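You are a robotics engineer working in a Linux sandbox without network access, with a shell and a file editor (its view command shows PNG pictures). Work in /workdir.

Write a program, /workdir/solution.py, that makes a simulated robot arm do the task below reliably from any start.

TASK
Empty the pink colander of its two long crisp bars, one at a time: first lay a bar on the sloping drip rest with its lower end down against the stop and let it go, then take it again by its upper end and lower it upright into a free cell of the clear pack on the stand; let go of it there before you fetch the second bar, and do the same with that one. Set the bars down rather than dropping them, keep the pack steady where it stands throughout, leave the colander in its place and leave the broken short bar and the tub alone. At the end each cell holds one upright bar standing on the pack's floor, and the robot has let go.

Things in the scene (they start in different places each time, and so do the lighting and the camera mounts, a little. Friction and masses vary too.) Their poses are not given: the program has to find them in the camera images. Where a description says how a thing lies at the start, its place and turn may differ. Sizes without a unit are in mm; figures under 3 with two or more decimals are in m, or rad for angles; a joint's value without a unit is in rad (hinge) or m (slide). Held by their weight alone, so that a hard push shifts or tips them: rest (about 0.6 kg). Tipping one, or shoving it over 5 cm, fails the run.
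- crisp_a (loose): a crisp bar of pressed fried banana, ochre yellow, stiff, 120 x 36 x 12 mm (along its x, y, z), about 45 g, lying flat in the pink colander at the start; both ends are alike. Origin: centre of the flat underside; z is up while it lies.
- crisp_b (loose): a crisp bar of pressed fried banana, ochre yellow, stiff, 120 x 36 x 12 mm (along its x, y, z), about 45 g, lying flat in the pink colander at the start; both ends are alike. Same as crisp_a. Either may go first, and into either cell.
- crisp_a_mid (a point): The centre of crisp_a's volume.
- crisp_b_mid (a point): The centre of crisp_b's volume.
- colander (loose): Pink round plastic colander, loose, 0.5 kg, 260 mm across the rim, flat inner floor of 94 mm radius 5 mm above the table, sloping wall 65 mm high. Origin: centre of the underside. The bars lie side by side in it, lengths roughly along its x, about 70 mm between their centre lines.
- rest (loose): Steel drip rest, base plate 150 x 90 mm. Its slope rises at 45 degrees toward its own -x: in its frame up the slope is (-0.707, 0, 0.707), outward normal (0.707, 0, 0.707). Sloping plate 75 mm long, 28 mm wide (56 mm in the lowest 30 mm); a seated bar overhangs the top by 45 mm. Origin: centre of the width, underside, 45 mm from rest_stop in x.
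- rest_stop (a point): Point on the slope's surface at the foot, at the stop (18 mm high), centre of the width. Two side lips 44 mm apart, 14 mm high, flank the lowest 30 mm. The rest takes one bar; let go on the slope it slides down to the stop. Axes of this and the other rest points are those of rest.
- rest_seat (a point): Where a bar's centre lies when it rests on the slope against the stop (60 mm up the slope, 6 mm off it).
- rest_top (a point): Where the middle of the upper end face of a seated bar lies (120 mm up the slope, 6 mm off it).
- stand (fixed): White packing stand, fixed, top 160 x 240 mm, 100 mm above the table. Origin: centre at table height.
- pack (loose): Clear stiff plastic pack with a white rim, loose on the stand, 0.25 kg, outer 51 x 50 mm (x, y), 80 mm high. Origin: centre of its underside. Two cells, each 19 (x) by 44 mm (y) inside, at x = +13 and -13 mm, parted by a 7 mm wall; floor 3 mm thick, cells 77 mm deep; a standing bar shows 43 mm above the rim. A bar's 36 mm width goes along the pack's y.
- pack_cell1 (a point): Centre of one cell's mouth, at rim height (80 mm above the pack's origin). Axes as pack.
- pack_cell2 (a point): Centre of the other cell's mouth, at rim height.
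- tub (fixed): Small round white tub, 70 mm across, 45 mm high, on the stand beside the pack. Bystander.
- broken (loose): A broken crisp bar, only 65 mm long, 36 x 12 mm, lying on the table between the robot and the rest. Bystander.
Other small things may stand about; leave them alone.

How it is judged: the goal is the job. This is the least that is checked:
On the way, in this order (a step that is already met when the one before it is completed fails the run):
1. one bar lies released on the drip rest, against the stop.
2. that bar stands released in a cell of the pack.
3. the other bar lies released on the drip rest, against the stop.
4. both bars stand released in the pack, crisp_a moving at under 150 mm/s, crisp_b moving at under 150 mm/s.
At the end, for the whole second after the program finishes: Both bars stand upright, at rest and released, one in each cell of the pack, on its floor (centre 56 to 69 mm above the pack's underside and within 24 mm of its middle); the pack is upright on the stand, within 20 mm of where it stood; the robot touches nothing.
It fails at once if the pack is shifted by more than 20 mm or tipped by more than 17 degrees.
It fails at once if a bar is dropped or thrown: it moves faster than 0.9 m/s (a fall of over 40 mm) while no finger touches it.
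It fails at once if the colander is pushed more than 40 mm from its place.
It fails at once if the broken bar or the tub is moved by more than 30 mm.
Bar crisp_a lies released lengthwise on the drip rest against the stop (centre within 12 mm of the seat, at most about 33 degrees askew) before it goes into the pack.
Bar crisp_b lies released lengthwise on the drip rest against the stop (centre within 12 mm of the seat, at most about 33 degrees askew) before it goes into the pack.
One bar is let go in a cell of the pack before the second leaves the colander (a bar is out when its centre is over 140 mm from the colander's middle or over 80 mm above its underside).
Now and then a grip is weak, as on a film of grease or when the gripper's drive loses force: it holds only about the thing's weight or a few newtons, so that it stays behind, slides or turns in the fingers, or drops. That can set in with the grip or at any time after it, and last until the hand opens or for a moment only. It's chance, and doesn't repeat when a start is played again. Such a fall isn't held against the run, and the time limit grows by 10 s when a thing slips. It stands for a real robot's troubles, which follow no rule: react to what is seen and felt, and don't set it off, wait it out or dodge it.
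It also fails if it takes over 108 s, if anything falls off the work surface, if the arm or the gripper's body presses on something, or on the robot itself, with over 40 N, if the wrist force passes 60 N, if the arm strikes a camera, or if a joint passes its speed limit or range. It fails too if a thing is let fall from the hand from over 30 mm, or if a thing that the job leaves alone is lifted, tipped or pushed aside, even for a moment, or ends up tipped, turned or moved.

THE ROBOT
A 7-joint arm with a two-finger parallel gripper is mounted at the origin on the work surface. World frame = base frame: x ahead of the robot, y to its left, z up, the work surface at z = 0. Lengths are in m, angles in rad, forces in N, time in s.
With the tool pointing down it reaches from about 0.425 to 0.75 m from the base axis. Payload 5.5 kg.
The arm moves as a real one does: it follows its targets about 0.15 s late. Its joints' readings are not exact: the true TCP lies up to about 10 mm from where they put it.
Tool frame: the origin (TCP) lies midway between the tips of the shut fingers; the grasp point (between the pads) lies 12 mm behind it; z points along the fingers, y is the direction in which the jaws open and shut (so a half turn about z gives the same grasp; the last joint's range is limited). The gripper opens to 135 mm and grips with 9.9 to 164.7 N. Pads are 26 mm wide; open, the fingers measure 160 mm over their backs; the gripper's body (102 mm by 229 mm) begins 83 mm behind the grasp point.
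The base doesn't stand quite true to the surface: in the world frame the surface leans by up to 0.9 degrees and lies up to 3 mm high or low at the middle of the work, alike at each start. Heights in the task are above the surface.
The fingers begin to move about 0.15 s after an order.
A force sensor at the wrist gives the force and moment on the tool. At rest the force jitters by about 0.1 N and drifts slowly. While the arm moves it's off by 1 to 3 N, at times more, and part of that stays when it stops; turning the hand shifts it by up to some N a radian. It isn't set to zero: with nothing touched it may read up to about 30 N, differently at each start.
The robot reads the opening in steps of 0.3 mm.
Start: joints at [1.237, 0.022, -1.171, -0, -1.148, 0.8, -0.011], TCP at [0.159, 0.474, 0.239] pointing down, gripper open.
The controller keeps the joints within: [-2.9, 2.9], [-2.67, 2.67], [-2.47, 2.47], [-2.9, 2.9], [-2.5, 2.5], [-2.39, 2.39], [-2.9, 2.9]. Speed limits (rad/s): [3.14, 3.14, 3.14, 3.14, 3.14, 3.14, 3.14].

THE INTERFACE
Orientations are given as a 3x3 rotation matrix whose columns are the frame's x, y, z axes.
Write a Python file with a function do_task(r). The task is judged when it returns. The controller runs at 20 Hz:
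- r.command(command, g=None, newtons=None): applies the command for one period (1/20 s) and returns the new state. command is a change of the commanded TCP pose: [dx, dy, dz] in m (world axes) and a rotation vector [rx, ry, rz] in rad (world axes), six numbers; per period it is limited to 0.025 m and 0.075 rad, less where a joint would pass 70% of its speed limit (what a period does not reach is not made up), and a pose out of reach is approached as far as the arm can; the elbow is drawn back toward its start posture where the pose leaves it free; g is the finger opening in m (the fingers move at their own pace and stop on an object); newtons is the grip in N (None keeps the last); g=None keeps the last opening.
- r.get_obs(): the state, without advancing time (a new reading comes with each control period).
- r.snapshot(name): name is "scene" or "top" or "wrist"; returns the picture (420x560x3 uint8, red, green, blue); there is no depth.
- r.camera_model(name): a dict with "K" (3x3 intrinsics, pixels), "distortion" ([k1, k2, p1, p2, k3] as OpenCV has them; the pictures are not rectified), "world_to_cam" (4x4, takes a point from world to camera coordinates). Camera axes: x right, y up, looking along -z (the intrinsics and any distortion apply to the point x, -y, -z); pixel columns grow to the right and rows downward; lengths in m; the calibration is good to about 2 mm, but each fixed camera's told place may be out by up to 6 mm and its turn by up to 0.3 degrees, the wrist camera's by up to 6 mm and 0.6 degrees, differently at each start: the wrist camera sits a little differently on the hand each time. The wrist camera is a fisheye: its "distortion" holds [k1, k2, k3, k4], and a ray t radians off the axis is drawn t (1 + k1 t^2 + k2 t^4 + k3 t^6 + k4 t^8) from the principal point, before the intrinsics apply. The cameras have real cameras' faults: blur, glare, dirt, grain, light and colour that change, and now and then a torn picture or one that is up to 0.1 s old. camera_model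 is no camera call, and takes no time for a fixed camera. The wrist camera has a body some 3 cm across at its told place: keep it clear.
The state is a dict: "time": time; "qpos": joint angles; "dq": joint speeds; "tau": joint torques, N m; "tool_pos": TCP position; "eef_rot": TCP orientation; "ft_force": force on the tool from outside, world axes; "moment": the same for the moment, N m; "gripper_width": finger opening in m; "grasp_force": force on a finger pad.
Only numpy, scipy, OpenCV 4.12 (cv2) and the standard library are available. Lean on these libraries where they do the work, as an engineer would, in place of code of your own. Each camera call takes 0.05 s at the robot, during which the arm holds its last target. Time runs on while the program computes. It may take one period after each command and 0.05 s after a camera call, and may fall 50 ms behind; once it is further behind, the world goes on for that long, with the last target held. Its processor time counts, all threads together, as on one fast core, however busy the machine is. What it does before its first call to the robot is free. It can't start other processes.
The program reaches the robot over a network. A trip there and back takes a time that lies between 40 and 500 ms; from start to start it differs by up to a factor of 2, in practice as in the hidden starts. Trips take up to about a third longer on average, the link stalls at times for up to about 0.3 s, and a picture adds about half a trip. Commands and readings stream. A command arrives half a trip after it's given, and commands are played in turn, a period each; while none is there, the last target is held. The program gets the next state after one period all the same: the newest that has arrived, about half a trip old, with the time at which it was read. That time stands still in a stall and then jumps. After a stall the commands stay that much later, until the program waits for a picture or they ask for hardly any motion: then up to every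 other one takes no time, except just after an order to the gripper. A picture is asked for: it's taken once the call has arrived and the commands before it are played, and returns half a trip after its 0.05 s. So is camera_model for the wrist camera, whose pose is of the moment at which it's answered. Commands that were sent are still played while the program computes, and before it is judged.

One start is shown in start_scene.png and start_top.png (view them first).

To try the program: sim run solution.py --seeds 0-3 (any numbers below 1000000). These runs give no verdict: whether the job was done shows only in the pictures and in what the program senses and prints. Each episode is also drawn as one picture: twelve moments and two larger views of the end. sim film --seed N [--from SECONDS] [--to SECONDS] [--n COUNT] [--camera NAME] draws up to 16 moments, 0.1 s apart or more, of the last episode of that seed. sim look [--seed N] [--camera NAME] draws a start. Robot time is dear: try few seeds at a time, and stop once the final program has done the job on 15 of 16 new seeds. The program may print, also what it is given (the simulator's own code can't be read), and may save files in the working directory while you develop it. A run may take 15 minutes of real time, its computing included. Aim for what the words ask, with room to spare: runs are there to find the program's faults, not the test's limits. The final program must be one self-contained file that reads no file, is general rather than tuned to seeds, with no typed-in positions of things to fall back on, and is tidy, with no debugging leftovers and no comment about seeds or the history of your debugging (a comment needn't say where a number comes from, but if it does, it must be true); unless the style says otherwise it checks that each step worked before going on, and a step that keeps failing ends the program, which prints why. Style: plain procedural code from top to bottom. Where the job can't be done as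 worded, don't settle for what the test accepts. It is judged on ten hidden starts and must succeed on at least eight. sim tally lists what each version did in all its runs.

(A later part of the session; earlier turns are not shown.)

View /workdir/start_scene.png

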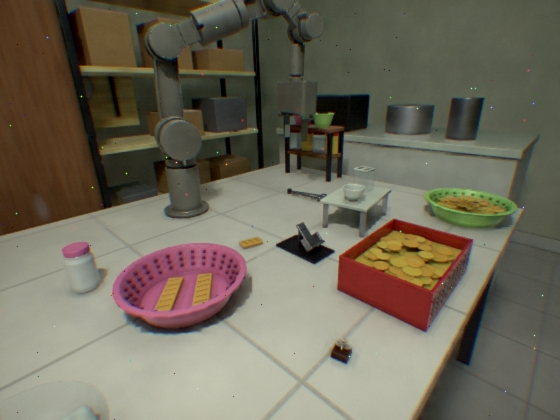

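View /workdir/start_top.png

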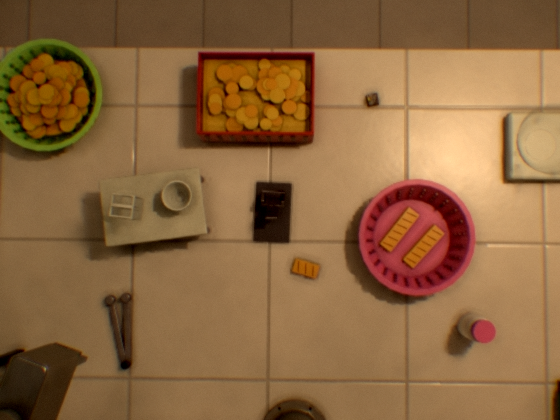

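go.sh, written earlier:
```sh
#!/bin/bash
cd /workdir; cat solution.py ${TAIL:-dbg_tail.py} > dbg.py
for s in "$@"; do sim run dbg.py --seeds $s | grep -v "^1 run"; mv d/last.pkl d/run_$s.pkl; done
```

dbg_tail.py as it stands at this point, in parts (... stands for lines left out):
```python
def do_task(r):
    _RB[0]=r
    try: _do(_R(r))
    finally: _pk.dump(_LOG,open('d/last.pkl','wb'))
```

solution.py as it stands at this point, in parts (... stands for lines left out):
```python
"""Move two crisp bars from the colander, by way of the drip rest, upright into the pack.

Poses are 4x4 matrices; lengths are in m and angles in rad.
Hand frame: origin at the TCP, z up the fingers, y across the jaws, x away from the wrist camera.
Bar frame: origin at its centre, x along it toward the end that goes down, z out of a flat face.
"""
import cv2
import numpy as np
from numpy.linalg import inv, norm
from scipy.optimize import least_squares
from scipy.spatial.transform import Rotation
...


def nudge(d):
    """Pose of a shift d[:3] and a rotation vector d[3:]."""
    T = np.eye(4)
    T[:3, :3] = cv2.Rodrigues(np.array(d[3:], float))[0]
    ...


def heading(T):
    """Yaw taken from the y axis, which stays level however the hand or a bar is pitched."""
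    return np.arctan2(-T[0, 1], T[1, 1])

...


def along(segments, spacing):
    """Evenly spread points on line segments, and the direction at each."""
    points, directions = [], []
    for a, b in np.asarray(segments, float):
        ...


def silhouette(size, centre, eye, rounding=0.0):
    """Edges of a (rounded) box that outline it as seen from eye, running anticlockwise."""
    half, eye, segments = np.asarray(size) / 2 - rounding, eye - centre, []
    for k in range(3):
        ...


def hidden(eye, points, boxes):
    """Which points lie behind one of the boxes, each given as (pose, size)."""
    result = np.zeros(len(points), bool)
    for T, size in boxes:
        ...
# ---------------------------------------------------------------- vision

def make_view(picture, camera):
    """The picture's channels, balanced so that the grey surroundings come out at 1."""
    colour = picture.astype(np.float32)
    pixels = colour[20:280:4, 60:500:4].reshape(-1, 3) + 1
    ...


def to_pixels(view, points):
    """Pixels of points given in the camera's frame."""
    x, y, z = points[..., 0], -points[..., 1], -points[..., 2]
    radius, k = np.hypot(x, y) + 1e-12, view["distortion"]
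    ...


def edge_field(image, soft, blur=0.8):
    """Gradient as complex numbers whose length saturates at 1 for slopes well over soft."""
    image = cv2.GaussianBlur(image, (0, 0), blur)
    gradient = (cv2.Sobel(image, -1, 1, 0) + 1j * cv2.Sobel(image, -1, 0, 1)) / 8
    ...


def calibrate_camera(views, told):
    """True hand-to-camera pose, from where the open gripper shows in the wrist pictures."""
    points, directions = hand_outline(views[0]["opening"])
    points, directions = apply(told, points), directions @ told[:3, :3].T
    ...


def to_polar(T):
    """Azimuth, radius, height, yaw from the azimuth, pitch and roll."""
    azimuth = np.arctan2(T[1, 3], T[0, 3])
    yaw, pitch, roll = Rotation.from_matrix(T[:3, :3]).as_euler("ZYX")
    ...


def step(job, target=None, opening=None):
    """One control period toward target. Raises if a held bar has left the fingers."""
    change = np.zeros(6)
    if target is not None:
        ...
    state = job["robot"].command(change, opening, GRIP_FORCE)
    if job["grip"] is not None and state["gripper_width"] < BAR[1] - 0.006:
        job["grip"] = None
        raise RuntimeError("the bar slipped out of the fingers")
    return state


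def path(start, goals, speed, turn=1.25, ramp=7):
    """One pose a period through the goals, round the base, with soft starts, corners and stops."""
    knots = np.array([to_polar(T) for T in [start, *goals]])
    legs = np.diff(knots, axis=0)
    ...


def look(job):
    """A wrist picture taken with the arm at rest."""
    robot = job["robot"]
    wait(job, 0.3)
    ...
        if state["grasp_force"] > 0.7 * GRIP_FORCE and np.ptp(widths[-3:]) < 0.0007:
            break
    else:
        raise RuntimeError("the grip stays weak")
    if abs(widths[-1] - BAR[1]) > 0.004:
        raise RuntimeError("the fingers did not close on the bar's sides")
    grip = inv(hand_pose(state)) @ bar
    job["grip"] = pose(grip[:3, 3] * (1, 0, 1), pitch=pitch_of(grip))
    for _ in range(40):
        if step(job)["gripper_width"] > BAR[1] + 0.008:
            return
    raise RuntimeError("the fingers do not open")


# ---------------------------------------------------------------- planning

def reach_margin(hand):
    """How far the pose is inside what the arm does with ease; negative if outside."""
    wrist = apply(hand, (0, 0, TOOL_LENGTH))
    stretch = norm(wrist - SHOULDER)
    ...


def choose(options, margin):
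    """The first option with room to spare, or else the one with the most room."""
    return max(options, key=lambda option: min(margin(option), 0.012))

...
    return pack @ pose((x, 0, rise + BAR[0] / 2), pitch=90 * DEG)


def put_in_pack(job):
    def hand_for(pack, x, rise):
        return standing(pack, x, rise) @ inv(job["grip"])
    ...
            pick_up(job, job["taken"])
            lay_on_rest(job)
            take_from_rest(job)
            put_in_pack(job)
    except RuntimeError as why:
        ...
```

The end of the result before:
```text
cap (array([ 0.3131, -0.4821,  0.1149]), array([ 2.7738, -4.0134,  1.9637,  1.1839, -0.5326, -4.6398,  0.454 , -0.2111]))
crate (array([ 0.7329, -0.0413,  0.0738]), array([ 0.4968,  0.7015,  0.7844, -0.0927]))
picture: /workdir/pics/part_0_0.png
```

View /workdir/pics/part_0_0.png

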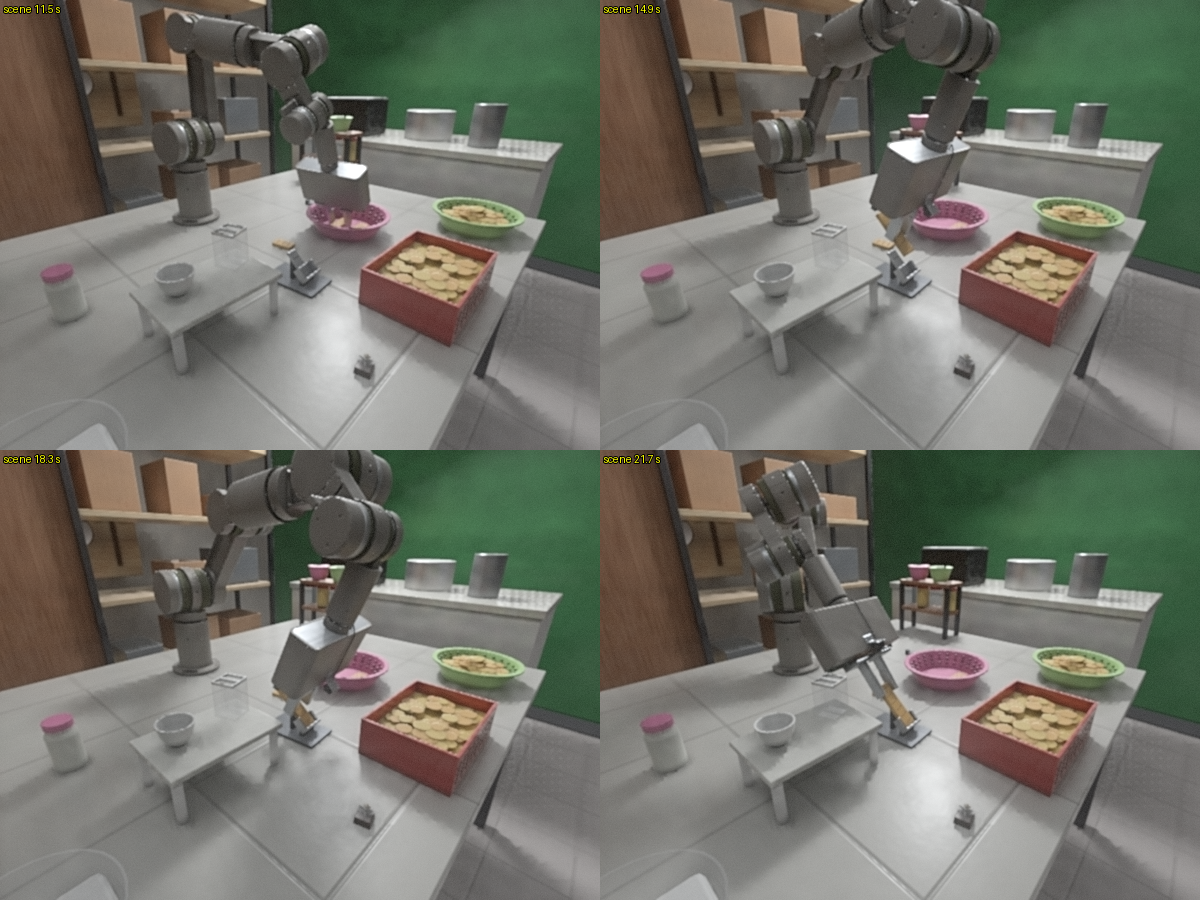

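```bash
cd /workdir; cp solution.py sol_v1.py; cat > solution.py <<'E'
"""Move two crisp bars from the colander, by way of the drip rest, upright into the pack.

The top camera gives rough places. Every fine move is aimed with the wrist camera from close by,
so that the errors of the arm's readings cancel; that camera is first calibrated on the fingers.

Poses are 4x4 matrices; lengths are in m and angles in rad unless said otherwise.
Hand frame: origin at the TCP, z up the fingers, y across the jaws, x away from the wrist camera.
Bar frame: origin at its centre, x along it toward its foot (the end that goes down), y across it.
"""
import cv2
import numpy as np
from numpy.linalg import inv, norm
from scipy.optimize import least_squares
from scipy.spatial.transform import Rotation

cv2.setNumThreads(1)
DEG = np.pi / 180
PERIOD = 0.05
TRIES = 5

BAR, BAR_ROUNDING = np.array([0.120, 0.036, 0.012]), 0.0035
BROKEN = np.array([0.065, 0.036, 0.012])
COLANDER_FLOOR, COLANDER_RIM = 0.005, 0.067
PLATE = np.array([0.150, 0.090, 0.008])
STOP = np.array([0.035, 0.0, 0.0245])       # foot of the slope from the middle of the plate's underside
PACK = np.array([0.051, 0.050, 0.080])
STAND_TOP, TUB_TOP, PACK_RIM, CLUTTER_TOP = 0.100, 0.145, 0.180, 0.120
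CELL_OFFSET, CELL_DEPTH = 0.013, 0.077

WORK_CENTRE, WORK_HALF = (0.53, 0.0), (0.20, 0.48)      # the part of the surface that the arm serves
SHOULDER, TOOL_LENGTH = np.array([0, 0, 0.279]), 0.415
TOOL_TO_HAND = np.diag([-1.0, 1.0, -1.0, 1.0])
OPENING = 0.054
FIRM, LIGHT = 30.0, 12.0        # grips in N; the light one lets a bar yield when it is set down
LOOKOUT_HEIGHT = 0.29


# ---------------------------------------------------------------- geometry

def pose(position=(0, 0, 0), yaw=0.0, pitch=0.0, roll=0.0):
    T = np.eye(4)
    T[:3, :3] = Rotation.from_euler("ZYX", [yaw, pitch, roll]).as_matrix()
    T[:3, 3] = position
    return T


def nudge(d):
    """Pose of a shift d[:3] and a rotation vector d[3:]."""
    T = np.eye(4)
    T[:3, :3] = cv2.Rodrigues(np.array(d[3:], float))[0]
    T[:3, 3] = d[:3]
    return T


def lifted(T, rise):
    return pose((0, 0, rise)) @ T


def raised(T, height):
    return lifted(T, max(height - T[2, 3], 0))


def apply(T, points):
    return np.asarray(points) @ T[:3, :3].T + T[:3, 3]


def wrap(angle):
    return (angle + np.pi) % (2 * np.pi) - np.pi


def heading(T):
    """Yaw taken from the y axis, which stays level however the hand or a bar is pitched."""
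    return np.arctan2(-T[0, 1], T[1, 1])


def pitch_of(T):
    return np.arctan2(-T[2, 0], T[2, 2])


def loop(corners):
    return np.stack([corners, np.roll(corners, -1, 0)], 1)


def rectangle(a, b):
    return loop(np.array([[-a, -b, 0], [a, -b, 0], [a, b, 0], [-a, b, 0]]) / 2)


def circle(diameter):
    t = np.linspace(0, 2 * np.pi, 24, endpoint=False)
    return loop(np.c_[np.cos(t), np.sin(t), 0 * t] * diameter / 2)


def corners(size):
    return (np.mgrid[:2, :2, :2].reshape(3, -1).T - 0.5) * size


def along(segments, spacing):
    """Evenly spread points on line segments, and the direction at each."""
    points, directions = [], []
    for a, b in np.asarray(segments, float):
        n = max(round(norm(b - a) / spacing), 1)
        points.append(a + np.outer((np.arange(n) + 0.5) / n, b - a))
        directions.append(np.tile((b - a) / norm(b - a), (n, 1)))
    return np.vstack(points), np.vstack(directions)


def silhouette(size, centre, eye, rounding=0.0):
    """Edges of a (rounded) box that outline it as seen from eye, running anticlockwise."""
    half, eye, segments = size / 2 - rounding, eye - centre, []
    for k in range(3):
        a, b = (k + 1) % 3, (k + 2) % 3
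        for sa, sb in ((1, 1), (1, -1), (-1, 1), (-1, -1)):
            if (sa * eye[a] > half[a]) != (sb * eye[b] > half[b]):
                middle, run = np.zeros(3), np.eye(3)[k] * half[k]
                middle[[a, b]] = sa * half[a], sb * half[b]
                run = run * np.sign(np.cross(middle, run) @ (eye - middle))
                outward = np.cross(run, eye - middle)
                middle += rounding * outward / norm(outward)
                segments.append((middle - run, middle + run))
    return np.array(segments) + centre


def hidden(eye, points, boxes):
    """Which points lie behind one of the boxes, each given as (pose, size)."""
    result = np.zeros(len(points), bool)
    for T, size in boxes:
        start, half = apply(inv(T), eye), np.asarray(size) / 2
        ray = apply(inv(T), points) - start + 1e-12
        t1, t2 = (-half - start) / ray, (half - start) / ray
        enter, leave = np.minimum(t1, t2).max(1), np.maximum(t1, t2).min(1)
        result |= (enter < leave) & (enter < 1) & (leave > 0)
    return result


HALF_TURN = pose(yaw=np.pi)
SLOPE = pose(STOP, pitch=45 * DEG)
SEAT = SLOPE @ pose((-BAR[0] / 2, 0, BAR[2] / 2))
CELL = rectangle(0.019, 0.044)[:, ::-1]
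RIM = np.vstack([rectangle(*PACK[:2]), CELL + (CELL_OFFSET, 0, 0), CELL - (CELL_OFFSET, 0, 0)])
TUB_RING = np.vstack([circle(0.072), circle(0.062)[:, ::-1]])


# ---------------------------------------------------------------- what the things look like
# A shape is a list of parts (points, directions, channel, sign). The sign is +1 where the inside
# of the outline is higher in that channel, -1 where it is lower and 0 where it may be either.

def bar_shape(eye):
    """The head, the long sides and the foot."""
    edges = silhouette(BAR, np.zeros(3), eye, BAR_ROUNDING)
    end = np.rint(edges[:, :, 0].mean(1) / (BAR[0] / 2))
    return [(*along(edges[end == k], 0.006 if k == 0 else 0.003), "yellow", 1) for k in np.unique(end)]


def rest_shape(eye):
    return [(*along(silhouette(PLATE, np.array([0, 0, PLATE[2] / 2]), eye), 0.005), "grey", -1)]


def pack_shape(eye):
    """The rim, whose middle is the pack's origin here, and the outline of the walls below it."""
    rim = []
    for a, b in RIM:
        side_shows = np.cross(b - a, (0, 0, 1)) @ (eye - a) > 0
        trim = (b - a) / norm(b - a) * 0.002
        rim.append(np.array([a + trim, b - trim]) - (0, 0, 0.0015 * side_shows))
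    shape = [(*along(rim, 0.003), "colour", 0)]
    if abs(eye[:2]).max() > 0.2 * eye[2]:
        walls = silhouette(PACK, np.array([0, 0, -PACK[2] / 2]), eye)
        shape.append((*along(walls[walls[:, :, 2].mean(1) < -0.01], 0.005), "grey", -1))
    return shape


def hand_outline(opening):
    """Edges of the wide open fingers and of the gripper's body, in the hand frame."""
    g = opening / 2 * 1000
    finger = np.array([[(-11.6, g + 2.5, -1.1), (-11.6, g + 9, -1.1)],
                       [(-12.6, g + 12.1, 5), (-12.6, g + 14.3, 63)],
                       [(-9, g + 0.6, 0.6), (9, g + 0.6, 0.6)],
                       [(12.6, g + 0.4, 5), (12.6, g + 0.4, 49)]]) / 1000
    body = np.array([[(-36.2, 0, 116.4), (-36.2, 100, 116.4)],
                     [(-32, 107.8, 120), (-32, 107.8, 170)]]) / 1000
    parts = [along(part * (1, side, 1), spacing)
             for side in (1, -1) for part, spacing in ((finger, 0.0025), (body, 0.006))]
    return tuple(np.vstack(column) for column in zip(*parts))


def hand_boxes(hand, opening):
    """Boxes round the parts of the gripper that block the wrist camera's view."""
    boxes = [((0, 0, 0.144), (0.070, 0.220, 0.072))]
    for side in (1, -1):
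        boxes.append(((0, side * (opening / 2 + 0.0085), 0.049), (0.028, 0.016, 0.100)))
        boxes.append(((0, side * (opening / 2 + 0.025), 0.102), (0.062, 0.050, 0.020)))
    return [(hand @ pose(centre), size) for centre, size in boxes]


def slope_boxes(rest):
    return [(rest @ SLOPE @ pose((-0.0375, 0, -0.02)), (0.078, 0.031, 0.04)),
            (rest @ SLOPE @ pose((-0.013, 0, 0.004)), (0.040, 0.060, 0.030))]


def pack_box(pack):
    return pack @ pose((0, 0, -PACK[2] / 2)), PACK


# ---------------------------------------------------------------- vision

def make_view(picture, camera):
    """The picture's channels, balanced so that the grey surroundings come out at 1."""
    colour = picture.astype(np.float32)
    pixels = colour[20:280:4, 60:500:4].reshape(-1, 3) + 1
    tint = np.log(pixels / pixels[:, 1:2])
    greyest = tint[np.argsort(abs(tint[:, 0] + tint[:, 2]))[:len(tint) // 2]]
    colour /= np.exp(np.median(greyest, 0)) * np.median(pixels[:, 1])
    red, green, blue = cv2.split(colour)
    grey = (red + 2 * green + blue) / 4
    return dict(K=camera["K"], distortion=camera["distortion"], T=camera["world_to_cam"], blockers=[],
                colour=colour, grey=grey, light=np.log(grey + 0.3), yellow=(green - blue) / 2,
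                pink=(np.minimum(red, 1.3 * blue) - green) / (red + green + 0.3))


def crisp_mask(view):
    red, green, blue = cv2.split(cv2.blur(view["colour"], (3, 3)))
    return ((green - blue > 0.16 * (green + blue + 0.3)) & (red > green) & (red < 2 * green)).astype(np.uint8)


def to_pixels(view, points):
    """Pixels of points given in the camera's frame."""
    x, y, z = points[..., 0], -points[..., 1], -points[..., 2]
    radius, k = np.hypot(x, y) + 1e-12, view["distortion"]
    if len(k) == 4:
        t, series = np.arctan2(radius, z), [*k[::-1], 1]
    else:
        t, series = radius / z, [k[4], k[1], k[0], 1]
    scale = t * np.polyval(series, t * t) / radius
    return np.stack([x * scale, y * scale], -1) * np.diag(view["K"])[:2] + view["K"][:2, 2]


def project(view, points):
    return to_pixels(view, apply(view["T"], points))


def sample(image, pixels, method=cv2.INTER_LINEAR):
    return cv2.remap(image, pixels.astype(np.float32), None, method, borderMode=cv2.BORDER_REPLICATE)


def birds_eye(view, image, frame, half, cell):
    """The image laid on a grid in frame's xy plane, and the grid's points."""
    nx, ny = (int(h / cell) for h in half)
    Y, X = np.mgrid[-ny:ny + 1, -nx:nx + 1] * cell
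    grid = apply(frame, np.dstack([X, Y, 0 * X]))
    return sample(image, project(view, grid)), grid


def edge_field(image, soft, blur=0.8):
    """Gradient as complex numbers whose length saturates at 1 for slopes well over soft."""
    image = cv2.GaussianBlur(image, (0, 0), blur)
    gradient = (cv2.Sobel(image, -1, 1, 0) + 1j * cv2.Sobel(image, -1, 0, 1)) / 8
    return gradient / np.hypot(abs(gradient), soft)


def search(view, channel, sign, outline, frame, half, yaws, cell, soft=0.02, allowed=None):
    """Best (score, pose) of a flat outline in frame's xy plane, trying the yaws (degrees)."""
    points, directions = along(outline, cell / 2)
    pad = int(norm(points, axis=1).max() / cell) + 2
    patch, grid = birds_eye(view, view[channel], frame, np.add(half, pad * cell), cell)
    field = edge_field(patch, soft)
    field = sign * field if sign else field ** 2
    field = np.dstack([field.real, field.imag]).astype(np.float32)
    places = grid[pad:-pad, pad:-pad]
    mask = None if allowed is None else allowed(places).astype(np.uint8)
    results = []
    for yaw in np.multiply(yaws, DEG):
        spots = points @ (1, 1j, 0) * np.exp(1j * yaw) / cell + pad * (1 + 1j)
        inward = (directions @ (1j, -1, 0) * np.exp(1j * yaw)) ** (1 if sign else 2) / len(points)
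        template = np.zeros((2 * pad + 1, 2 * pad + 1, 2), np.float32)
        np.add.at(template, (np.rint(spots.imag).astype(int), np.rint(spots.real).astype(int)),
                  np.c_[inward.real, inward.imag])
        _, score, _, (i, j) = cv2.minMaxLoc(cv2.matchTemplate(field, template, cv2.TM_CCORR), mask)
        results.append((score, yaw, j, i))
    score, yaw, j, i = max(results)
    return score, pose(places[j, i] - frame[:3, 3]) @ frame @ pose(yaw=yaw)


def find_edges(view, M, points, directions, channel, sign, reach):
    """Sub-pixel edge within reach pixels of each model point: (place, normal, weight)."""
    at = to_pixels(view, apply(M, points))
    tangent = to_pixels(view, apply(M, points + 1e-4 * directions)) - at
    tangent /= norm(tangent, axis=1, keepdims=True) + 1e-12
    normal = tangent[:, ::-1] * (1, -1)
    steps = np.arange(-reach - 1, reach + 1.01, 0.5)
    line = at[:, None] + steps[:, None] * normal[:, None]
    profile = sum(sample(view[channel], line + k * tangent[:, None], cv2.INTER_CUBIC) for k in (-1, 0, 1)) / 3
    slope = profile[:, 2:] - profile[:, :-2]
    slope = sign * slope if sign else norm(np.atleast_3d(slope), axis=2)
    before, middle, after, steps = slope[:, :-2], slope[:, 1:-1], slope[:, 2:], steps[2:-2]
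    peaks = np.where((middle >= before) & (middle > after), np.maximum(middle, 0), 0)
    best = np.arange(len(at)), (peaks * np.exp(-0.5 * (steps / reach) ** 2)).argmax(1)
    bend = np.minimum(before[best] - 2 * middle[best] + after[best], -1e-9)
    offset = steps[best[1]] + np.clip(0.25 * (before[best] - after[best]) / bend, -0.5, 0.5)
    return at + offset[:, None] * normal, normal, peaks[best] / (peaks[best] + 0.03)


def refine(views, shape, guess, spread, reaches=(5, 3, 1.5), blockers=()):
    """Fit a shape to the pictures' edges near guess; spread is in mm and degrees, in its own axes.

    Returns (match, pose); the match is the share of points on an edge, averaged over the parts.
    """
    def placed(x):
        return guess @ nudge(x * spread * ([1e-3] * 3 + [DEG] * 3))

    def misses(T):
        return [((to_pixels(view, apply(view["T"] @ T, points)) - place) * normal).sum(1)
                for view, points, place, normal, _ in found]

    def cost(x):
        e = np.concatenate(misses(placed(x))) / (0.25 * reach)
        return np.r_[0.5 * np.concatenate(weights) * np.sign(e) * np.sqrt(np.log1p(e * e)), x]

    x = np.zeros(6)
    for reach in reaches:
        T, found = placed(x), []
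        for view in views:
            eye = inv(view["T"])[:3, 3]
            for points, directions, channel, sign in shape(apply(inv(T), eye)):
                seen = ~hidden(eye, apply(T, points), [*view["blockers"], *blockers])
                if seen.sum() >= 4:
                    found.append((view, points[seen], *find_edges(
                        view, view["T"] @ T, points[seen], directions[seen], channel, sign, reach)))
        if not found:
            return 0.0, guess
        weights = [entry[-1] for entry in found]
        x = least_squares(cost, x, method="lm", ftol=1e-3, x_scale=1.0).x
    shares = [np.mean((abs(miss) < 0.8) & (weight > 0.3)) for miss, weight in zip(misses(placed(x)), weights)]
    return np.mean(shares), placed(x)


def best_of(fits):
    return max(fits, key=lambda fit: fit[0])


def require(fit, least, what):
    """The pose from a (score, pose) pair, if the score is good enough."""
    if fit[0] < least:
        raise RuntimeError(f"cannot make out {what} (score {fit[0]:.2f})")
    return fit[1]


def calibrate_camera(views, told):
    """True hand-to-camera pose, from where the open gripper shows in the wrist pictures."""
    points, directions = hand_outline(views[0]["opening"])
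    points, directions = apply(told, points), directions @ told[:3, :3].T
    shifts = np.mgrid[-5:6, -5:6, -5:6].reshape(3, -1).T * 0.0015
    tangent = (to_pixels(views[0], points + 1e-4 * directions) - to_pixels(views[0], points)) @ (1, 1j)
    field = sum(edge_field(view["grey"], 0.03, 1.2) ** 2 for view in views)
    field = sample(np.dstack([field.real, field.imag]), to_pixels(views[0], points + shifts[:, None])) @ (1, 1j)
    shift = shifts[(field * np.conj(tangent / abs(tangent)) ** 2).real.sum(1).argmin()]
    fit = refine([dict(view, T=np.eye(4), blockers=[]) for view in views],
                 lambda eye: [(points, directions, "colour", 0)], pose(shift), (4, 4, 4, 0.3, 0.3, 0.3))
    return require(fit, 0.4, "the fingers") @ told


def locate_pack(view, near, half, spread, blockers=(), allowed=None):
    """Search for the pack's rim, which may show lighter or darker than what is behind it."""
    guesses = [search(view, "light", sign, RIM, near, (half, half), range(-90, 90, 6), 0.002, 0.02, allowed)[1]
               for sign in (1, 0)]
    return best_of(refine([view], pack_shape, guess, spread, (3, 2, 1.5), blockers) for guess in guesses)


def locate_held_bar(view, grip):
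    """The bar in the fingers: where it is expected, or else slid and turned between them."""
    hand = view["hand"]
    match, bar = refine([view], bar_shape, hand @ grip, (1.5, 0.7, 2.5, 0.7, 2.5, 0.7))
    if match > 0.75:
        return match, bar
    gain = crisp_mask(view).astype(np.float32) * 2 - 1

    def covered(T):
        hull = cv2.convexHull(np.rint(project(view, apply(T, corners(BAR - 0.002)))).astype(np.int32))
        x, y, w, h = cv2.boundingRect(hull.clip(0, (gain.shape[1] - 1, gain.shape[0] - 1)).astype(np.int32))
        return (cv2.fillConvexPoly(np.zeros((h, w), np.float32), hull - (x, y), 1) * gain[y:y + h, x:x + w]).sum()

    guesses = sorted((hand @ nudge((0, 0, 0, 0, turn * DEG, 0)) @ grip @ nudge((x, 0, z, 0, 0, 0))
                      for turn in range(-40, 75, 5) for x in np.arange(-4, 5) * 0.008
                      for z in np.arange(-2, 3) * 0.005), key=covered)[-4:]
    return best_of([(match + 0.1, bar)] + [refine([view], bar_shape, guess, (8, 0.7, 5, 0.7, 8, 0.7), (7, 4, 2.5, 1.5))
                                           for guess in guesses])


# ---------------------------------------------------------------- motion

def hand_pose(state):
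    T = np.eye(4)
    T[:3, :3], T[:3, 3] = state["eef_rot"], state["tool_pos"]
    return T @ TOOL_TO_HAND


def to_polar(T):
    """Azimuth, radius, height, yaw from the azimuth, pitch and roll."""
    azimuth = np.arctan2(T[1, 3], T[0, 3])
    yaw, pitch, roll = Rotation.from_matrix(T[:3, :3]).as_euler("ZYX")
    return np.array([azimuth, norm(T[:2, 3]), T[2, 3], wrap(yaw - azimuth), pitch, roll])


def from_polar(p):
    return pose((p[1] * np.cos(p[0]), p[1] * np.sin(p[0]), p[2]), p[0] + p[3], p[4], p[5])


def step(job, target=None, opening=None, newtons=None):
    """One control period toward target. Raises if a held bar has left the fingers."""
    change = np.zeros(6)
    if target is not None:
        change[:3] = target[:3, 3] - job["target"][:3, 3]
        change[3:] = cv2.Rodrigues(target[:3, :3] @ job["target"][:3, :3].T)[0].ravel()
        job["target"] = target
    state = job["robot"].command(change, opening, newtons)
    if job["grip"] is not None:
        job["bar"] = hand_pose(state) @ job["grip"]
        if state["gripper_width"] < BAR[1] - 0.006:
            job["grip"] = None
            raise RuntimeError("the bar slipped out of the fingers")
    return state


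def path(start, goals, speed, ramp=7):
    """One pose a period through the goals, round the base, with soft starts, corners and stops."""
    knots = np.array([to_polar(T) for T in [start, *goals]])
    swing, outward, up, twist, pitch, roll = np.diff(knots, axis=0).T
    length = norm([swing * np.maximum(knots[1:, 1], knots[:-1, 1]), outward, up], axis=0)
    angle = np.maximum(norm([swing + twist, 1.5 * pitch, 1.5 * roll], axis=0), 0.7 * abs(twist))
    times = np.r_[0, np.cumsum(np.maximum(length / speed, angle / 1.25) + 1e-6)] / PERIOD
    ticks = np.arange(2 - ramp, np.ceil(times[-1]) + ramp)
    columns = [np.convolve(np.interp(ticks, times, column), np.ones(ramp) / ramp, "valid") for column in knots.T]
    return [from_polar(p) for p in np.transpose(columns)]


def move(job, *goals, speed=0.4, opening=None):
    step(job, opening=opening)
    for target in path(job["target"], goals, speed):
        step(job, target)


def wait(job, seconds):
    return [step(job) for _ in range(round(seconds / PERIOD))][-1]


def lower(job, legs, limit):
    """Go through (pose, speed) legs until something pushes up by limit N. Returns whether it did."""
    targets, start = [], job["target"]
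    for goal, speed in legs:
        targets += path(start, [goal], speed, ramp=3)
        start = goal
    forces = [job["robot"].get_obs()["ft_force"][2]]
    for target in targets + [start] * 8:
        state = step(job, target)
        forces.append(state["ft_force"][2])
        if forces[-1] - np.median(forces[-30:]) > limit:
            step(job, hand_pose(state))
            return True
    return False


def look(job):
    """A wrist picture taken with the arm at rest."""
    robot = job["robot"]
    for pause in (0.3, 0.15, 0.15, 0.15):
        wait(job, pause)
        picture, state = robot.snapshot("wrist"), robot.get_obs()
        if abs(state["dq"]).max() < 0.03:
            break
    job["target"] = hand = hand_pose(state)
    return dict(make_view(picture, job["camera"]), T=job["mount"] @ inv(hand), hand=hand,
                opening=state["gripper_width"], blockers=hand_boxes(hand, state["gripper_width"]))


def close_on(job, bar):
    """Grip the bar by its sides and note how it lies in the hand."""
    widths = [step(job, opening=0.0, newtons=FIRM)["gripper_width"]]
    for _ in range(30):
        state = step(job)
        widths.append(state["gripper_width"])
        if state["grasp_force"] > 0.7 * FIRM and np.ptp(widths[-3:]) < 0.0007:
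            break
    else:
        raise RuntimeError("the grip stays weak")
    if abs(widths[-1] - BAR[1]) > 0.004:
        raise RuntimeError("the fingers did not close on the bar's sides")
    grip = inv(hand_pose(state)) @ bar
    job["grip"] = pose(grip[:3, 3] * (1, 0, 1), pitch=pitch_of(grip))


def let_go(job):
    job["grip"] = None
    step(job, opening=OPENING, newtons=FIRM)
    if not any(step(job)["gripper_width"] > BAR[1] + 0.008 for _ in range(40)):
        raise RuntimeError("the fingers do not open")


# ---------------------------------------------------------------- planning

def reach_margin(hand):
    """How far the pose is inside what the arm does with ease; negative if outside."""
    wrist = apply(hand, (0, 0, TOOL_LENGTH))
    stretch = norm(wrist - SHOULDER)
    twist = abs(wrap(heading(hand) - np.arctan2(wrist[1], wrist[0])))
    return min(stretch - 0.285, 0.868 - stretch, norm(wrist[:2]) - 0.205, 0.1 * (2.7 - twist),
               0.1 * (50 * DEG - np.arccos(min(hand[2, 2], 1))))


def obstacles(job):
    """Points on the edges of the things that the hand has to keep clear of."""
    outlines = [(job["tub"], circle(0.070)), (job["pack"], RIM[:4]), (job["stand"], rectangle(0.16, 0.24)),
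                (job["broken"], rectangle(*BROKEN[:2])), (lifted(job["rest"], PLATE[2]), rectangle(*PLATE[:2])),
                (job["rest"] @ SLOPE, rectangle(0.075, 0.028) - (0.0375, 0, 0)),
                (job["rest"] @ SLOPE, rectangle(0.036, 0.056) + (-0.012, 0, 0.014))]
    outlines += [(lifted(job["colander"], -0.02 * k), circle(0.26 - 0.022 * k)) for k in range(3)]
    outlines += [(bar, rectangle(*BAR[:2])) for bar in job["packed"] + job["waiting"]]
    return np.vstack([job["clutter"]] + [apply(T, along(outline, 0.008)[0]) for T, outline in outlines])


def room(points, *hands):
    """Least margin of the hand poses to the arm's limits and, for body and fingers, to the points."""
    finger = OPENING / 2 + 0.006
    centres = np.array([(0, 0, 0.195), (0, finger, 0.05), (0, -finger, 0.05)])[:, None]
    halves = np.array([(0.051, 0.115, 0.100), (0.010, 0.003, 0.047), (0.010, 0.003, 0.047)])[:, None]
    margins = []
    for hand in hands:
        beyond = abs(apply(inv(hand), points) - centres) - halves
        margins += [reach_margin(hand), (norm(np.maximum(beyond, 0), axis=2) + np.minimum(beyond.max(2), 0)).min()]
    return min(margins)


def choose(options, margin, what):
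    """The first option with room to spare, or else the one with the most room."""
    scored = []
    for option in options:
        scored.append((margin(option), option))
        if scored[-1][0] > 0.008:
            break
    most, option = best_of(scored)
    if most < -0.02:
        raise RuntimeError(f"there is no room to {what}")
    return option


def side_grasp(bar, tilt, offset):
    """Hand pose on a lying bar, leaning by tilt toward its head and offset that way from its middle."""
    return bar @ pose((0.003 - offset, 0, 0.013 * np.sin(tilt) - 0.003), pitch=-tilt)


def end_grasp(bar, tilt):
    """Hand pose on a seated bar's upper end, leaning by tilt from upright."""
    return bar @ pose((0.027 - BAR[0] / 2, 0, 0), pitch=-45 * DEG - tilt)


def standing(pack, x, rise):
    """An upright bar x from the pack's middle, with its foot rise above the rim."""
    return pack @ pose((x, 0, rise + BAR[0] / 2), pitch=90 * DEG)


def level(job, position, yaw=0.0):
    """A pose that lies square on the work surface."""
    return nudge([*position, *np.cross((0, 0, 1), job["up"])]) @ pose(yaw=yaw)


def lookout(point):
    """Upright hand pose high over the point, or as near to that as the arm goes with ease."""
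    return from_polar([np.arctan2(point[1], point[0]), np.clip(norm(point[:2]), 0.45, 0.7), LOOKOUT_HEIGHT, 0, 0, 0])


# ---------------------------------------------------------------- finding the things

def survey_from_top(job):
    """Rough places of the things, from the top camera."""
    robot = job["robot"]
    top = make_view(robot.snapshot("top"), robot.camera_model("top"))

    def plane(height, centre=WORK_CENTRE):
        return pose((*centre, height))

    def apart(T, distance):
        return lambda places: norm(places[..., :2] - T[:2, 3], axis=2) > distance

    any_yaw = range(-90, 90, 6)
    colander = require(search(top, "pink", 1, circle(0.265), plane(COLANDER_RIM), WORK_HALF, [0], 0.005),
                       0.3, "the colander")
    rest = require(search(top, "light", -1, rectangle(*PLATE[:2]), plane(PLATE[2]), WORK_HALF, any_yaw, 0.005, 0.1),
                   0.5, "the rest")
    tub = require(search(top, "light", 1, TUB_RING, plane(TUB_TOP), WORK_HALF, [0], 0.002, 0.02,
                         lambda places: apart(colander, 0.16)(places) & apart(rest, 0.08)(places)), 0.15, "the tub")
    _, broken = search(top, "yellow", 1, rectangle(*BROKEN[:2]), plane(BROKEN[2], rest[:2, 3] - (0.12, 0)),
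                       (0.14, 0.2), range(-90, 90, 10), 0.004, 0.03, apart(colander, 0.13))
    floor, bars = plane(COLANDER_FLOOR + BAR[2], colander[:2, 3]), []
    for _ in range(2):
        bars.append(require(search(top, "yellow", 1, rectangle(*BAR[:2]), floor, (0.08, 0.08), any_yaw, 0.003, 0.03,
                                   apart(bars[0], 0.05) if bars else None), 0.5, "two bars in the colander"))

    red, green, blue = cv2.split(cv2.blur(top["colour"], (3, 3)))
    reddish = ((red - green > 0.2 * (red + green + 0.3)) & (red - green > 2 * (green - blue))).astype(np.uint8)
    reddish, grid = birds_eye(top, cv2.morphologyEx(reddish, cv2.MORPH_OPEN, np.ones((3, 3), np.uint8)),
                              plane(CLUTTER_TOP, colander[:2, 3]), (0.3, 0.3), 0.008)
    job.update(colander=colander, rest=lifted(rest, -PLATE[2]), tub=tub, broken=lifted(broken, -BROKEN[2] / 2),
               waiting=[lifted(bar, -BAR[2] / 2) for bar in bars],
               clutter=grid[(reddish > 0) & apart(colander, 0.16)(grid)])


def survey_from_hand(job):
    """Calibrate the wrist camera, and with it measure the pack, the surface's lean and the rest."""
    first = look(job)
    station = lookout(job["tub"][:3, 3])
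    move(job, raised(job["target"], LOOKOUT_HEIGHT - 0.02), station)
    view = look(job)
    job["mount"] = calibrate_camera([first, view], job["mount"])
    view["T"] = job["mount"] @ inv(view["hand"])
    _, tub = search(view, "light", 1, TUB_RING, job["tub"], (0.03, 0.03), [0], 0.0015)
    pack = require(locate_pack(view, lifted(tub, PACK_RIM - TUB_TOP), 0.18, (5, 5, 5, 1.2, 1.2, 4),
                               allowed=lambda places: abs(norm(places - tub[:3, 3], axis=2) - 0.13) < 0.06),
                   0.6, "the pack")
    _, stand = search(view, "light", 0, rectangle(0.16, 0.24), pose((*(tub + pack)[:2, 3] / 2, STAND_TOP)),
                      (0.05, 0.05), range(-90, 90, 5), 0.004, 0.01)
    job.update(tub=tub, pack=pack, stand=stand, up=pack[:3, 2])

    move(job, lookout(job["rest"][:3, 3]))
    view = look(job)
    _, rest = search(view, "light", -1, rectangle(*PLATE[:2]),
                     level(job, job["rest"][:3, 3] + (0, 0, PLATE[2]), heading(job["rest"])),
                     (0.03, 0.03), range(-8, 9, 2), 0.002, 0.1)
    job["rest"] = require(refine([view], rest_shape, lifted(rest, -PLATE[2]), (5, 5, 6, 0.5, 0.5, 3)), 0.5, "the rest")


def bar_in_cell(job, view):
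    """(match, pose) of a bar standing on the floor of a cell that was free."""
    pack, fits = job["pack"], [(0.0, None)]
    blockers = [pack_box(pack)] + [(bar, BAR + 0.002) for bar in job["packed"]]
    for x in free_cells(job):
        guess = standing(pack, x, -CELL_DEPTH)
        if sample(crisp_mask(view), project(view, apply(guess, [[(0.008 - BAR[0] / 2, 0, 0)]]))).all():
            fits.append(refine([view], bar_shape, guess, (1.5, 3, 3, 2, 2, 2), (4, 2, 1.5), blockers))
    return best_of(fits)


def free_cells(job):
    taken = [apply(inv(job["pack"]), bar[:3, 3])[0] for bar in job["packed"]]
    return [x for x in (CELL_OFFSET, -CELL_OFFSET) if all(x * other < 0 for other in taken)]


def stray_blob(job, view, near):
    """Pixels of the patch of crisp colour, near a point, that no known thing accounts for."""
    mask = crisp_mask(view)
    known = [(job["broken"], BROKEN + 0.025)] + [(bar, BAR + 0.012) for bar in job["packed"] + job["waiting"]]
    for T, size in known:
        cv2.fillConvexPoly(mask, cv2.convexHull(project(view, apply(T, corners(size))).astype(np.int32)), 0)
    mask = cv2.morphologyEx(mask, cv2.MORPH_OPEN, np.ones((3, 3), np.uint8))
    count, labels = cv2.connectedComponents(cv2.morphologyEx(mask, cv2.MORPH_CLOSE, np.ones((3, 3), np.uint8)))
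    seen, grid = birds_eye(view, labels.astype(np.float32), pose((*near[:2], 0.02)), (0.4, 0.4), 0.004)
    blobs = []
    for label in range(1, count):
        points = grid[seen == label]
        if 0.0008 < len(points) * 0.004 ** 2 < 0.014:
            blobs.append((-norm(points.mean(0)[:2] - near[:2]) - 0.05 * abs(np.log(len(points) / 280)), points))
    if not blobs:
        raise RuntimeError("the bar is nowhere to be seen")
    return best_of(blobs)[1]


def blob_ends(points):
    """The middle of each end of a long patch."""
    centre = points.mean(0)
    axis = np.linalg.svd(points - centre, full_matrices=False)[2][0]
    return centre + np.outer(np.percentile((points - centre) @ axis, [2, 98]), axis)


def find_bar(job):
    """Find the bar again after it got away. Returns the stage from which to go on."""
    let_go(job)
    near = job["bar"][:3, 3]
    move(job, lifted(job["target"], 0.05), speed=0.15)
    move(job, raised(job["target"], LOOKOUT_HEIGHT - 0.02), lookout(near), opening=0.135)
    views = [look(job)]
    if norm(near[:2] - job["pack"][:2, 3]) < 0.1 and bar_in_cell(job, views[0])[0] > 0.6:
        return "in pack"
    ends = [blob_ends(stray_blob(job, views[0], near))]
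    middle = ends[0].mean(0)
    eye = inv(views[0]["T"])[:3, 3]
    sides = [lookout(middle) @ pose((0.02, y, 0)) for y in (0.1, -0.1)]
    move(job, max(sides, key=lambda side: norm(side[:2, 3] - views[0]["hand"][:2, 3])))
    views.append(look(job))
    ends.append(blob_ends(stray_blob(job, views[1], middle)))
    if np.diff(ends[0], axis=0)[0] @ np.diff(ends[1], axis=0)[0] < 0:
        ends[1] = ends[1][::-1]

    def triangulate(k):
        return least_squares(lambda p: np.concatenate([project(view, p) - project(view, end[k])
                                                       for view, end in zip(views, ends)]), ends[0][k]).x

    head, foot = sorted(map(triangulate, (0, 1)), key=lambda end: -end[2])
    run, centre = (foot - head) / norm(foot - head), (head + foot) / 2
    guesses = [pose(centre, np.arctan2(run[1], run[0]), pitch, roll * DEG)
               for pitch in (0, -np.arcsin(run[2])) for roll in (0, -35, 35, 90)]
    seat = job["rest"] @ SEAT
    fits = [refine(views, bar_shape, guess, (15, 15, 15, 15, 15, 10), (8, 5, 3, 1.5)) for guess in guesses + [seat]]
    job["bar"] = bar = require(best_of(fits), 0.45, "how the bar lies")
    if norm(bar[:3, 3] - seat[:3, 3]) < 0.008 and abs(bar[:3, 0] @ seat[:3, 0]) > np.cos(8 * DEG):
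        return "on rest"
    return "lying"


# ---------------------------------------------------------------- the steps of the job

def pick_up(job):
    """Take the lying bar by its sides, in such a way that it can be laid on the rest."""
    bar, seat, points = job["bar"], job["rest"] @ SEAT, obstacles(job)
    ways = sorted([bar, bar @ HALF_TURN],
                  key=lambda way: abs(to_polar(way)[3]) + abs(wrap(heading(way) - heading(seat))))
    options = [(way, tilt * DEG, offset) for offset in (0, 0.015, 0.03, -0.015, 0.042)
               for tilt in (22, 15, 8, 30) for way in ways]
    bar, tilt, offset = choose(options, lambda o: room(points, side_grasp(*o), side_grasp(seat, *o[1:])),
                               "take the bar")
    hover = lifted(side_grasp(bar, tilt, offset), 0.07)
    move(job, raised(job["target"], LOOKOUT_HEIGHT - 0.02), lifted(hover, 0.1), hover, opening=OPENING)

    view = look(job)
    face = pose((0, 0, BAR[2] / 2))
    _, top = search(view, "yellow", 1, rectangle(*BAR[:2]), bar @ face, (0.025, 0.025), range(-8, 9, 2), 0.002, 0.03)
    guess = top @ inv(face)
    if guess[2, 2] > np.cos(4 * DEG):
        fit = refine([view], bar_shape, level(job, guess[:3, 3], heading(guess)), (6, 6, 6, 0.7, 0.7, 3))
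    else:
        fit = refine([view], bar_shape, guess, (6, 6, 5, 3, 3, 3))
    job["bar"] = job["source"] = bar = require(fit, 0.6, "the bar")

    grasp = side_grasp(bar, tilt, offset)
    move(job, lifted(grasp, 0.035), lifted(grasp, 0.018), speed=0.15)
    if lower(job, [(lifted(grasp, 0.003), 0.025), (grasp, 0.01)], 4):
        if job["target"][2, 3] > grasp[2, 3] + 0.004:
            raise RuntimeError("the fingers came down on something")
        move(job, lifted(job["target"], 0.001))
    close_on(job, bar)
    move(job, lifted(job["target"], 0.03), speed=0.1)


def set_down(job, place):
    """Lower the held bar onto a place until it bears, and let go."""
    goal = place @ inv(job["grip"])
    move(job, lifted(goal, 0.04), lifted(goal, 0.022), speed=0.12)
    step(job, newtons=LIGHT)
    lower(job, [(lifted(goal, 0.004), 0.025), (lifted(goal, -0.005), 0.006)], 2.5)
    if job["target"][2, 3] > goal[2, 3] + 0.007:
        step(job, newtons=FIRM)
        raise RuntimeError("the bar met something before it was down")
    let_go(job)


def lay_on_rest(job):
    hover = job["rest"] @ pose((-0.012, 0, 0.055)) @ SEAT @ inv(job["grip"])
    move(job, raised(job["target"], 0.18), raised(job["rest"] @ pose((-0.05, 0, 0)) @ SEAT @ inv(job["grip"]), 0.19), hover)
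    view = look(job)
    bar = require(locate_held_bar(view, job["grip"]), 0.55, "the bar in the fingers")
    job["grip"] = inv(view["hand"]) @ bar
    job["rest"] = require(refine([view], rest_shape, job["rest"], (4, 4, 3, 0.3, 0.3, 1),
                                 blockers=[(bar, BAR + 0.003)]), 0.5, "the rest")
    seat = job["rest"] @ SEAT
    if room(obstacles(job), seat @ inv(job["grip"])) < -0.02:
        move(job, raised(job["target"], 0.19), raised(job["source"] @ inv(job["grip"]), 0.19))
        set_down(job, job["source"])
        raise RuntimeError("the bar had turned too far in the fingers, so it was put back")
    set_down(job, seat)


def take_from_rest(job):
    """Check that the bar lies against the stop, then take it by its upper end."""
    seat, points = job["rest"] @ SEAT, obstacles(job)
    tilt = choose(np.arange(38, 10, -4) * DEG, lambda tilt: room(points, end_grasp(seat, tilt)), "take the bar again")
    start, hover = lifted(job["target"], 0.025), lifted(end_grasp(seat, tilt), 0.035)
    if room(points, *path(start, [hover], 0.4, ramp=1)[::3]) > 0.005 and start[2, 3] < 0.2:
        move(job, start, hover, opening=OPENING + 0.01)
    else:
        move(job, raised(start, 0.2), raised(hover, 0.2), hover, opening=OPENING + 0.01)

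    view = look(job)
    slope = slope_boxes(job["rest"])
    job["rest"] = require(refine([view], rest_shape, job["rest"], (4, 4, 3, 0.3, 0.3, 1),
                                 blockers=[(seat, BAR + 0.008), *slope]), 0.5, "the rest")
    job["bar"] = seat = job["rest"] @ SEAT
    bar = require(refine([view], bar_shape, seat, (1.5, 3, 1, 1, 0.7, 3), blockers=slope), 0.6, "a bar against the stop")

    move(job, end_grasp(bar, tilt), speed=0.12, opening=OPENING)
    wait(job, 0.15)
    close_on(job, bar)
    move(job, lifted(job["target"], 0.03), speed=0.1)


def put_in_pack(job):
    """Lower the bar upright into a free cell until it stands on the floor, and let go."""
    def hand_for(pack, x, rise):
        return standing(pack, x, rise) @ inv(job["grip"])

    ways = sorted([job["pack"], job["pack"] @ HALF_TURN], key=lambda way: abs(to_polar(way)[3]))
    job["pack"] = choose(ways, lambda way: reach_margin(hand_for(way, 0.032, 0.075)), "reach the pack")
    hover, clear = hand_for(job["pack"], 0.032, 0.075), raised(job["target"], 0.2)
    move(job, clear, pose((*clear[:2, 3], hover[2, 3]), heading(clear), pitch_of(hover)), hover)

    view = look(job)
    bar = require(locate_held_bar(view, job["grip"]), 0.55, "the bar in the fingers")
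    job["grip"] = inv(view["hand"]) @ bar
    blockers, spread = [(T, BAR + 0.003) for T in [bar, *job["packed"]]], (3, 3, 2, 0.3, 0.3, 1.5)
    fit = refine([view], pack_shape, job["pack"], spread, (3, 2, 1.5), blockers)
    if fit[0] < 0.75:
        fit = best_of([fit, locate_pack(view, job["pack"], 0.015, spread, blockers)])
    pack = require(fit, 0.6, "the pack")
    job["packed"] = [pack @ inv(job["pack"]) @ T for T in job["packed"]]
    job["pack"] = pack
    if bar[2, 0] > -np.cos(8 * DEG):
        raise RuntimeError("the bar has turned in the fingers")

    x = free_cells(job)[0]
    floor = hand_for(pack, x, -CELL_DEPTH)
    move(job, hand_for(pack, x, 0.065), hand_for(pack, x, 0.010), speed=0.15)
    step(job, newtons=LIGHT)
    lower(job, [(hand_for(pack, x, -0.008), 0.015), (hand_for(pack, x, 0.005 - CELL_DEPTH), 0.05),
                (hand_for(pack, x, -0.008 - CELL_DEPTH), 0.006)], 3.5)
    if job["target"][2, 3] > floor[2, 3] + 0.008:
        step(job, newtons=FIRM)
        move(job, hand_for(pack, x, 0.03), speed=0.08)
        raise RuntimeError("the bar met something before it reached the pack's floor")
    let_go(job)
    move(job, hand_for_release(job, pack), speed=0.15)


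def hand_for_release(job, pack):
    return pose(0.07 * pack[:3, 2]) @ job["target"]


def pack_one_bar(job):
    """Take the next bar all the way; after a mishap, go on from wherever the bar is."""
    job["bar"], stage = job["waiting"].pop(0), "lying"
    for _ in range(TRIES):
        try:
            if stage == "lost":
                stage = find_bar(job)
            if stage == "lying":
                pick_up(job)
                stage = "held by its middle"
            if stage == "held by its middle":
                lay_on_rest(job)
                stage = "on rest"
            if stage == "on rest":
                take_from_rest(job)
                stage = "held by its end"
            if stage == "held by its end":
                put_in_pack(job)
            job["packed"].append(require(bar_in_cell(job, look(job)), 0.5, "the bar standing in its cell"))
            return True
        except RuntimeError as why:
            print(f"bar {len(job['packed']) + 1}, {stage}: {why}")
            if job["grip"] is None:
                stage = "lost"
    return False


def survey(job):
    for part in (survey_from_top, survey_from_hand):
        for _ in range(TRIES):
            try:
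                part(job)
                break
            except RuntimeError as why:
                print(f"survey: {why}")
        else:
            return False
    return True


def do_task(r):
    hand, camera = hand_pose(r.get_obs()), r.camera_model("wrist")
    job = dict(robot=r, target=hand, camera=camera, mount=camera["world_to_cam"] @ hand, grip=None, packed=[])
    if survey(job) and pack_one_bar(job) and pack_one_bar(job):
        print("both bars stand in the pack")
    else:
        print(f"gave up after {TRIES} tries, for the reasons above")
E
cat > dbg_tail.py <<'E'

import pickle as _pk, time as _tm, sys as _sys
np.set_printoptions(precision=1,suppress=True,linewidth=170)
_LOG=dict(steps=[],shots=[],fits=[],marks=[])
_HOOK=[None]
class _R:
    def __init__(s,r): s.r=r
    def command(s,c,g=None,n=None):
        if _HOOK[0]: c,g,n=_HOOK[0](s.r,c,g,n)
        o=s.r.command(c,g,n);_LOG['steps'].append((np.array(c),g,o));return o
    def get_obs(s): return s.r.get_obs()
    def camera_model(s,n): return s.r.camera_model(n)
    def snapshot(s,n):
        im=s.r.snapshot(n);_LOG['shots'].append((n,im,s.r.get_obs()));return im
def _slim(v): return {k:v[k] for k in v if k not in('colour','grey','light','yellow','pink')}
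_mv=make_view
def make_view(p,c):
    v=_mv(p,c);v['id']=len(_LOG['shots'])-1;return v
_rf=refine
def _rel(A,B):
    D=inv(A)@B;return np.r_[D[:3,3]*1e3,Rotation.from_matrix(D[:3,:3]).as_rotvec()/DEG]
_LINE=[]
def refine(views,shape,guess,spread,reaches=(5,3,1.5),blockers=()):
    m,T=_rf(views,shape,guess,spread,reaches,blockers)
    _LOG['fits'].append(dict(views=[_slim(v) for v in views],shape=shape.__name__,guess=guess,T=T,m=m,spread=spread,reaches=reaches,blockers=list(blockers),t=_LOG['shots'][-1][2]['time'],by=_sys._getframe(1).f_code.co_name))
    return m,T
_rq=require
def require(fit,least,what):
    _LINE.append('%s %.2f'%(what.replace('the ','').replace('bar in fingers','held')[:8],fit[0]));return _rq(fit,least,what)
_ch=choose
def choose(o,m,what):
    x=_ch(o,m,what);_LINE.append('[room %.0f%s]'%(m(x)*1e3,' tilt %.0f off %.0f'%(x[1]/DEG,x[2]*1e3) if isinstance(x,tuple) else ' tilt %.0f'%(x/DEG) if np.ndim(x)==0 else ''));return x
_lo=lower
def lower(job,legs,limit):
    n=len(_LOG['steps']);t=_lo(job,legs,limit);_LOG['marks'].append((n,len(_LOG['steps']),_sys._getframe(1).f_code.co_name))
    over={'pick_up':0,'set_down':5,'put_in_pack':8}[_sys._getframe(1).f_code.co_name]
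    _LINE.append('<%s %+.1f>'%('touch' if t else 'free',(job['target'][2,3]-legs[-1][0][2,3])*1e3-over));return t
_print=print;_RB=[None]
def print(*a): _print('%5.1f'%_RB[0].get_obs()['time'],*a)
def _wrap(name):
    f=globals()[name]
    def g(job):
        _LOG['marks'].append((len(_LOG['steps']),None,name));_JOB[0]=job;_STAGE[0]=name
        try: return f(job)
        finally:
            if name=='put_in_pack': _LINE.append('pack %s'%(job['pack'][:3,3]*1e3))
            if name=='survey_from_hand' and 'up' in job: _LINE.append('up %s pack %s'%(job['up'][:2]/DEG,job['pack'][:3,3]*1e3))
            print(name,*_LINE);_LINE.clear()
    globals()[name]=g
_JOB=[None];_STAGE=[None]
for _n in 'survey_from_top survey_from_hand find_bar pick_up lay_on_rest take_from_rest put_in_pack'.split(): _wrap(_n)
_do=do_task
def do_task(r):
    _RB[0]=r
    try: _do(_R(r));print(*_LINE)
    finally:
        _LOG['job']={k:v for k,v in _JOB[0].items() if k!='robot'};_pk.dump(_LOG,open('d/last.pkl','wb'))
E
./go.sh 3 17
```

```text
seed 3: ran (74.9 s, 1.38 s of it while the program computed)
  peaks (forces smoothed over 0.04 s; joint_speed as a share of its limit): {'wrist_N': 23.31, 'joint_speed': 0.51}
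  printed:
      0.6 survey_from_top colander 0.89 rest 0.89 tub 0.79 two bars 0.94 two bars 0.93
      5.2 survey_from_hand fingers 0.93 pack 0.92 rest 0.98 up [0.2 1.3] pack [620.4 268.  176. ]
     10.8 pick_up [room 15 tilt 22 off 30] bar 1.00 <touch +0.9>
     16.9 lay_on_rest held 0.89 rest 1.00 <touch -3.8>
     18.9 take_from_rest [room 25 tilt 30] rest 0.94 a bar ag 0.49
     18.9 bar 1, on rest: cannot make out a bar against the stop (score 0.49)
     23.1 find_bar how bar  0.91
     28.2 pick_up [room 14 tilt 30 off 15] bar 0.97 <free +0.0>
     33.3 lay_on_rest held 0.93 rest 0.97 <touch -4.6>
     37.3 take_from_rest [room 22 tilt 30] rest 0.92 a bar ag 0.85
     45.9 put_in_pack [room 23] held 0.88 pack 0.75 <touch +5.8> pack [616.9 265.9 175.9]
     52.4 pick_up bar stan 0.96 [room 9 tilt 22 off 15] bar 1.00 <free +0.0>
     59.1 lay_on_rest held 0.97 rest 1.00 <free -5.0>
     63.4 take_from_rest [room 9 tilt 34] rest 1.00 a bar ag 0.98
     72.9 put_in_pack [room 27] held 0.91 pack 0.82 <touch +4.5> pack [616.1 264.7 177.1]
     73.5 both bars stand in the pack
     73.5 bar stan 1.00
seed 3 drawn, picture: /workdir/pics/film_11_3.png
seed 17: ran (81.4 s, 1.75 s of it while the program computed)
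  peaks (forces smoothed over 0.04 s; joint_speed as a share of its limit): {'wrist_N': 30.28, 'joint_speed': 0.58}
  printed:
      0.6 survey_from_top colander 0.93 rest 0.95 tub 0.44 two bars 0.94 two bars 0.93
      7.5 survey_from_hand fingers 0.93 pack 0.95 rest 1.00 up [-1.2  1.2] pack [ 399.6 -250.5  184.1]
     13.6 pick_up [room 14 tilt 22 off 0] bar 1.00 <free +0.0>
     19.0 lay_on_rest held 0.98 rest 1.00 <touch +0.9>
     23.4 take_from_rest [room 18 tilt 38] rest 1.00 a bar ag 0.92
     29.2 put_in_pack [room 78] held 0.90 pack 0.74 <touch +74.8> pack [ 409.5 -255.2  184. ]
     29.2 bar 1, held by its end: the bar met something before it reached the pack's floor
     37.5 put_in_pack [room 76] held 0.94 pack 0.69 <touch -3.7> pack [ 398.5 -250.6  184.2]
     45.1 pick_up bar stan 1.00 [room 15 tilt 22 off 0] bar 1.00 <touch -0.7>
     51.1 lay_on_rest held 0.99 rest 1.00 <touch -2.8>
     55.5 take_from_rest [room 18 tilt 38] rest 0.99 a bar ag 0.91
     61.7 put_in_pack [room 78] held 0.80 pack 0.70 <touch +74.8> pack [ 399.8 -252.3  183.8]
     61.7 bar 2, held by its end: the bar met something before it reached the pack's floor
     67.7 put_in_pack [room 77] held 0.80 pack 0.66 <touch +50.3> pack [ 399.4 -250.3  183.6]
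     67.7 bar 2, held by its end: the bar met something before it reached the pack's floor
     69.1 put_in_pack [room 83] held 0.87 pack 0.77 pack [ 398.6 -249.   183.1]
     69.1 bar 2, held by its end: the bar has turned in the fingers
     70.6 put_in_pack [room 63] held 1.00 pack 0.92 pack [ 397.9 -249.5  183.5]
     70.6 bar 2, held by its end: the bar has turned in the fingers
     79.3 put_in_pack [room 75] held 1.00 pack 0.88 <touch -6.4> pack [ 397.9 -249.7  183.4]
     79.9 both bars stand in the pack
     79.9 bar stan 0.79
seed 17 drawn, picture: /workdir/pics/film_12_17.png
```

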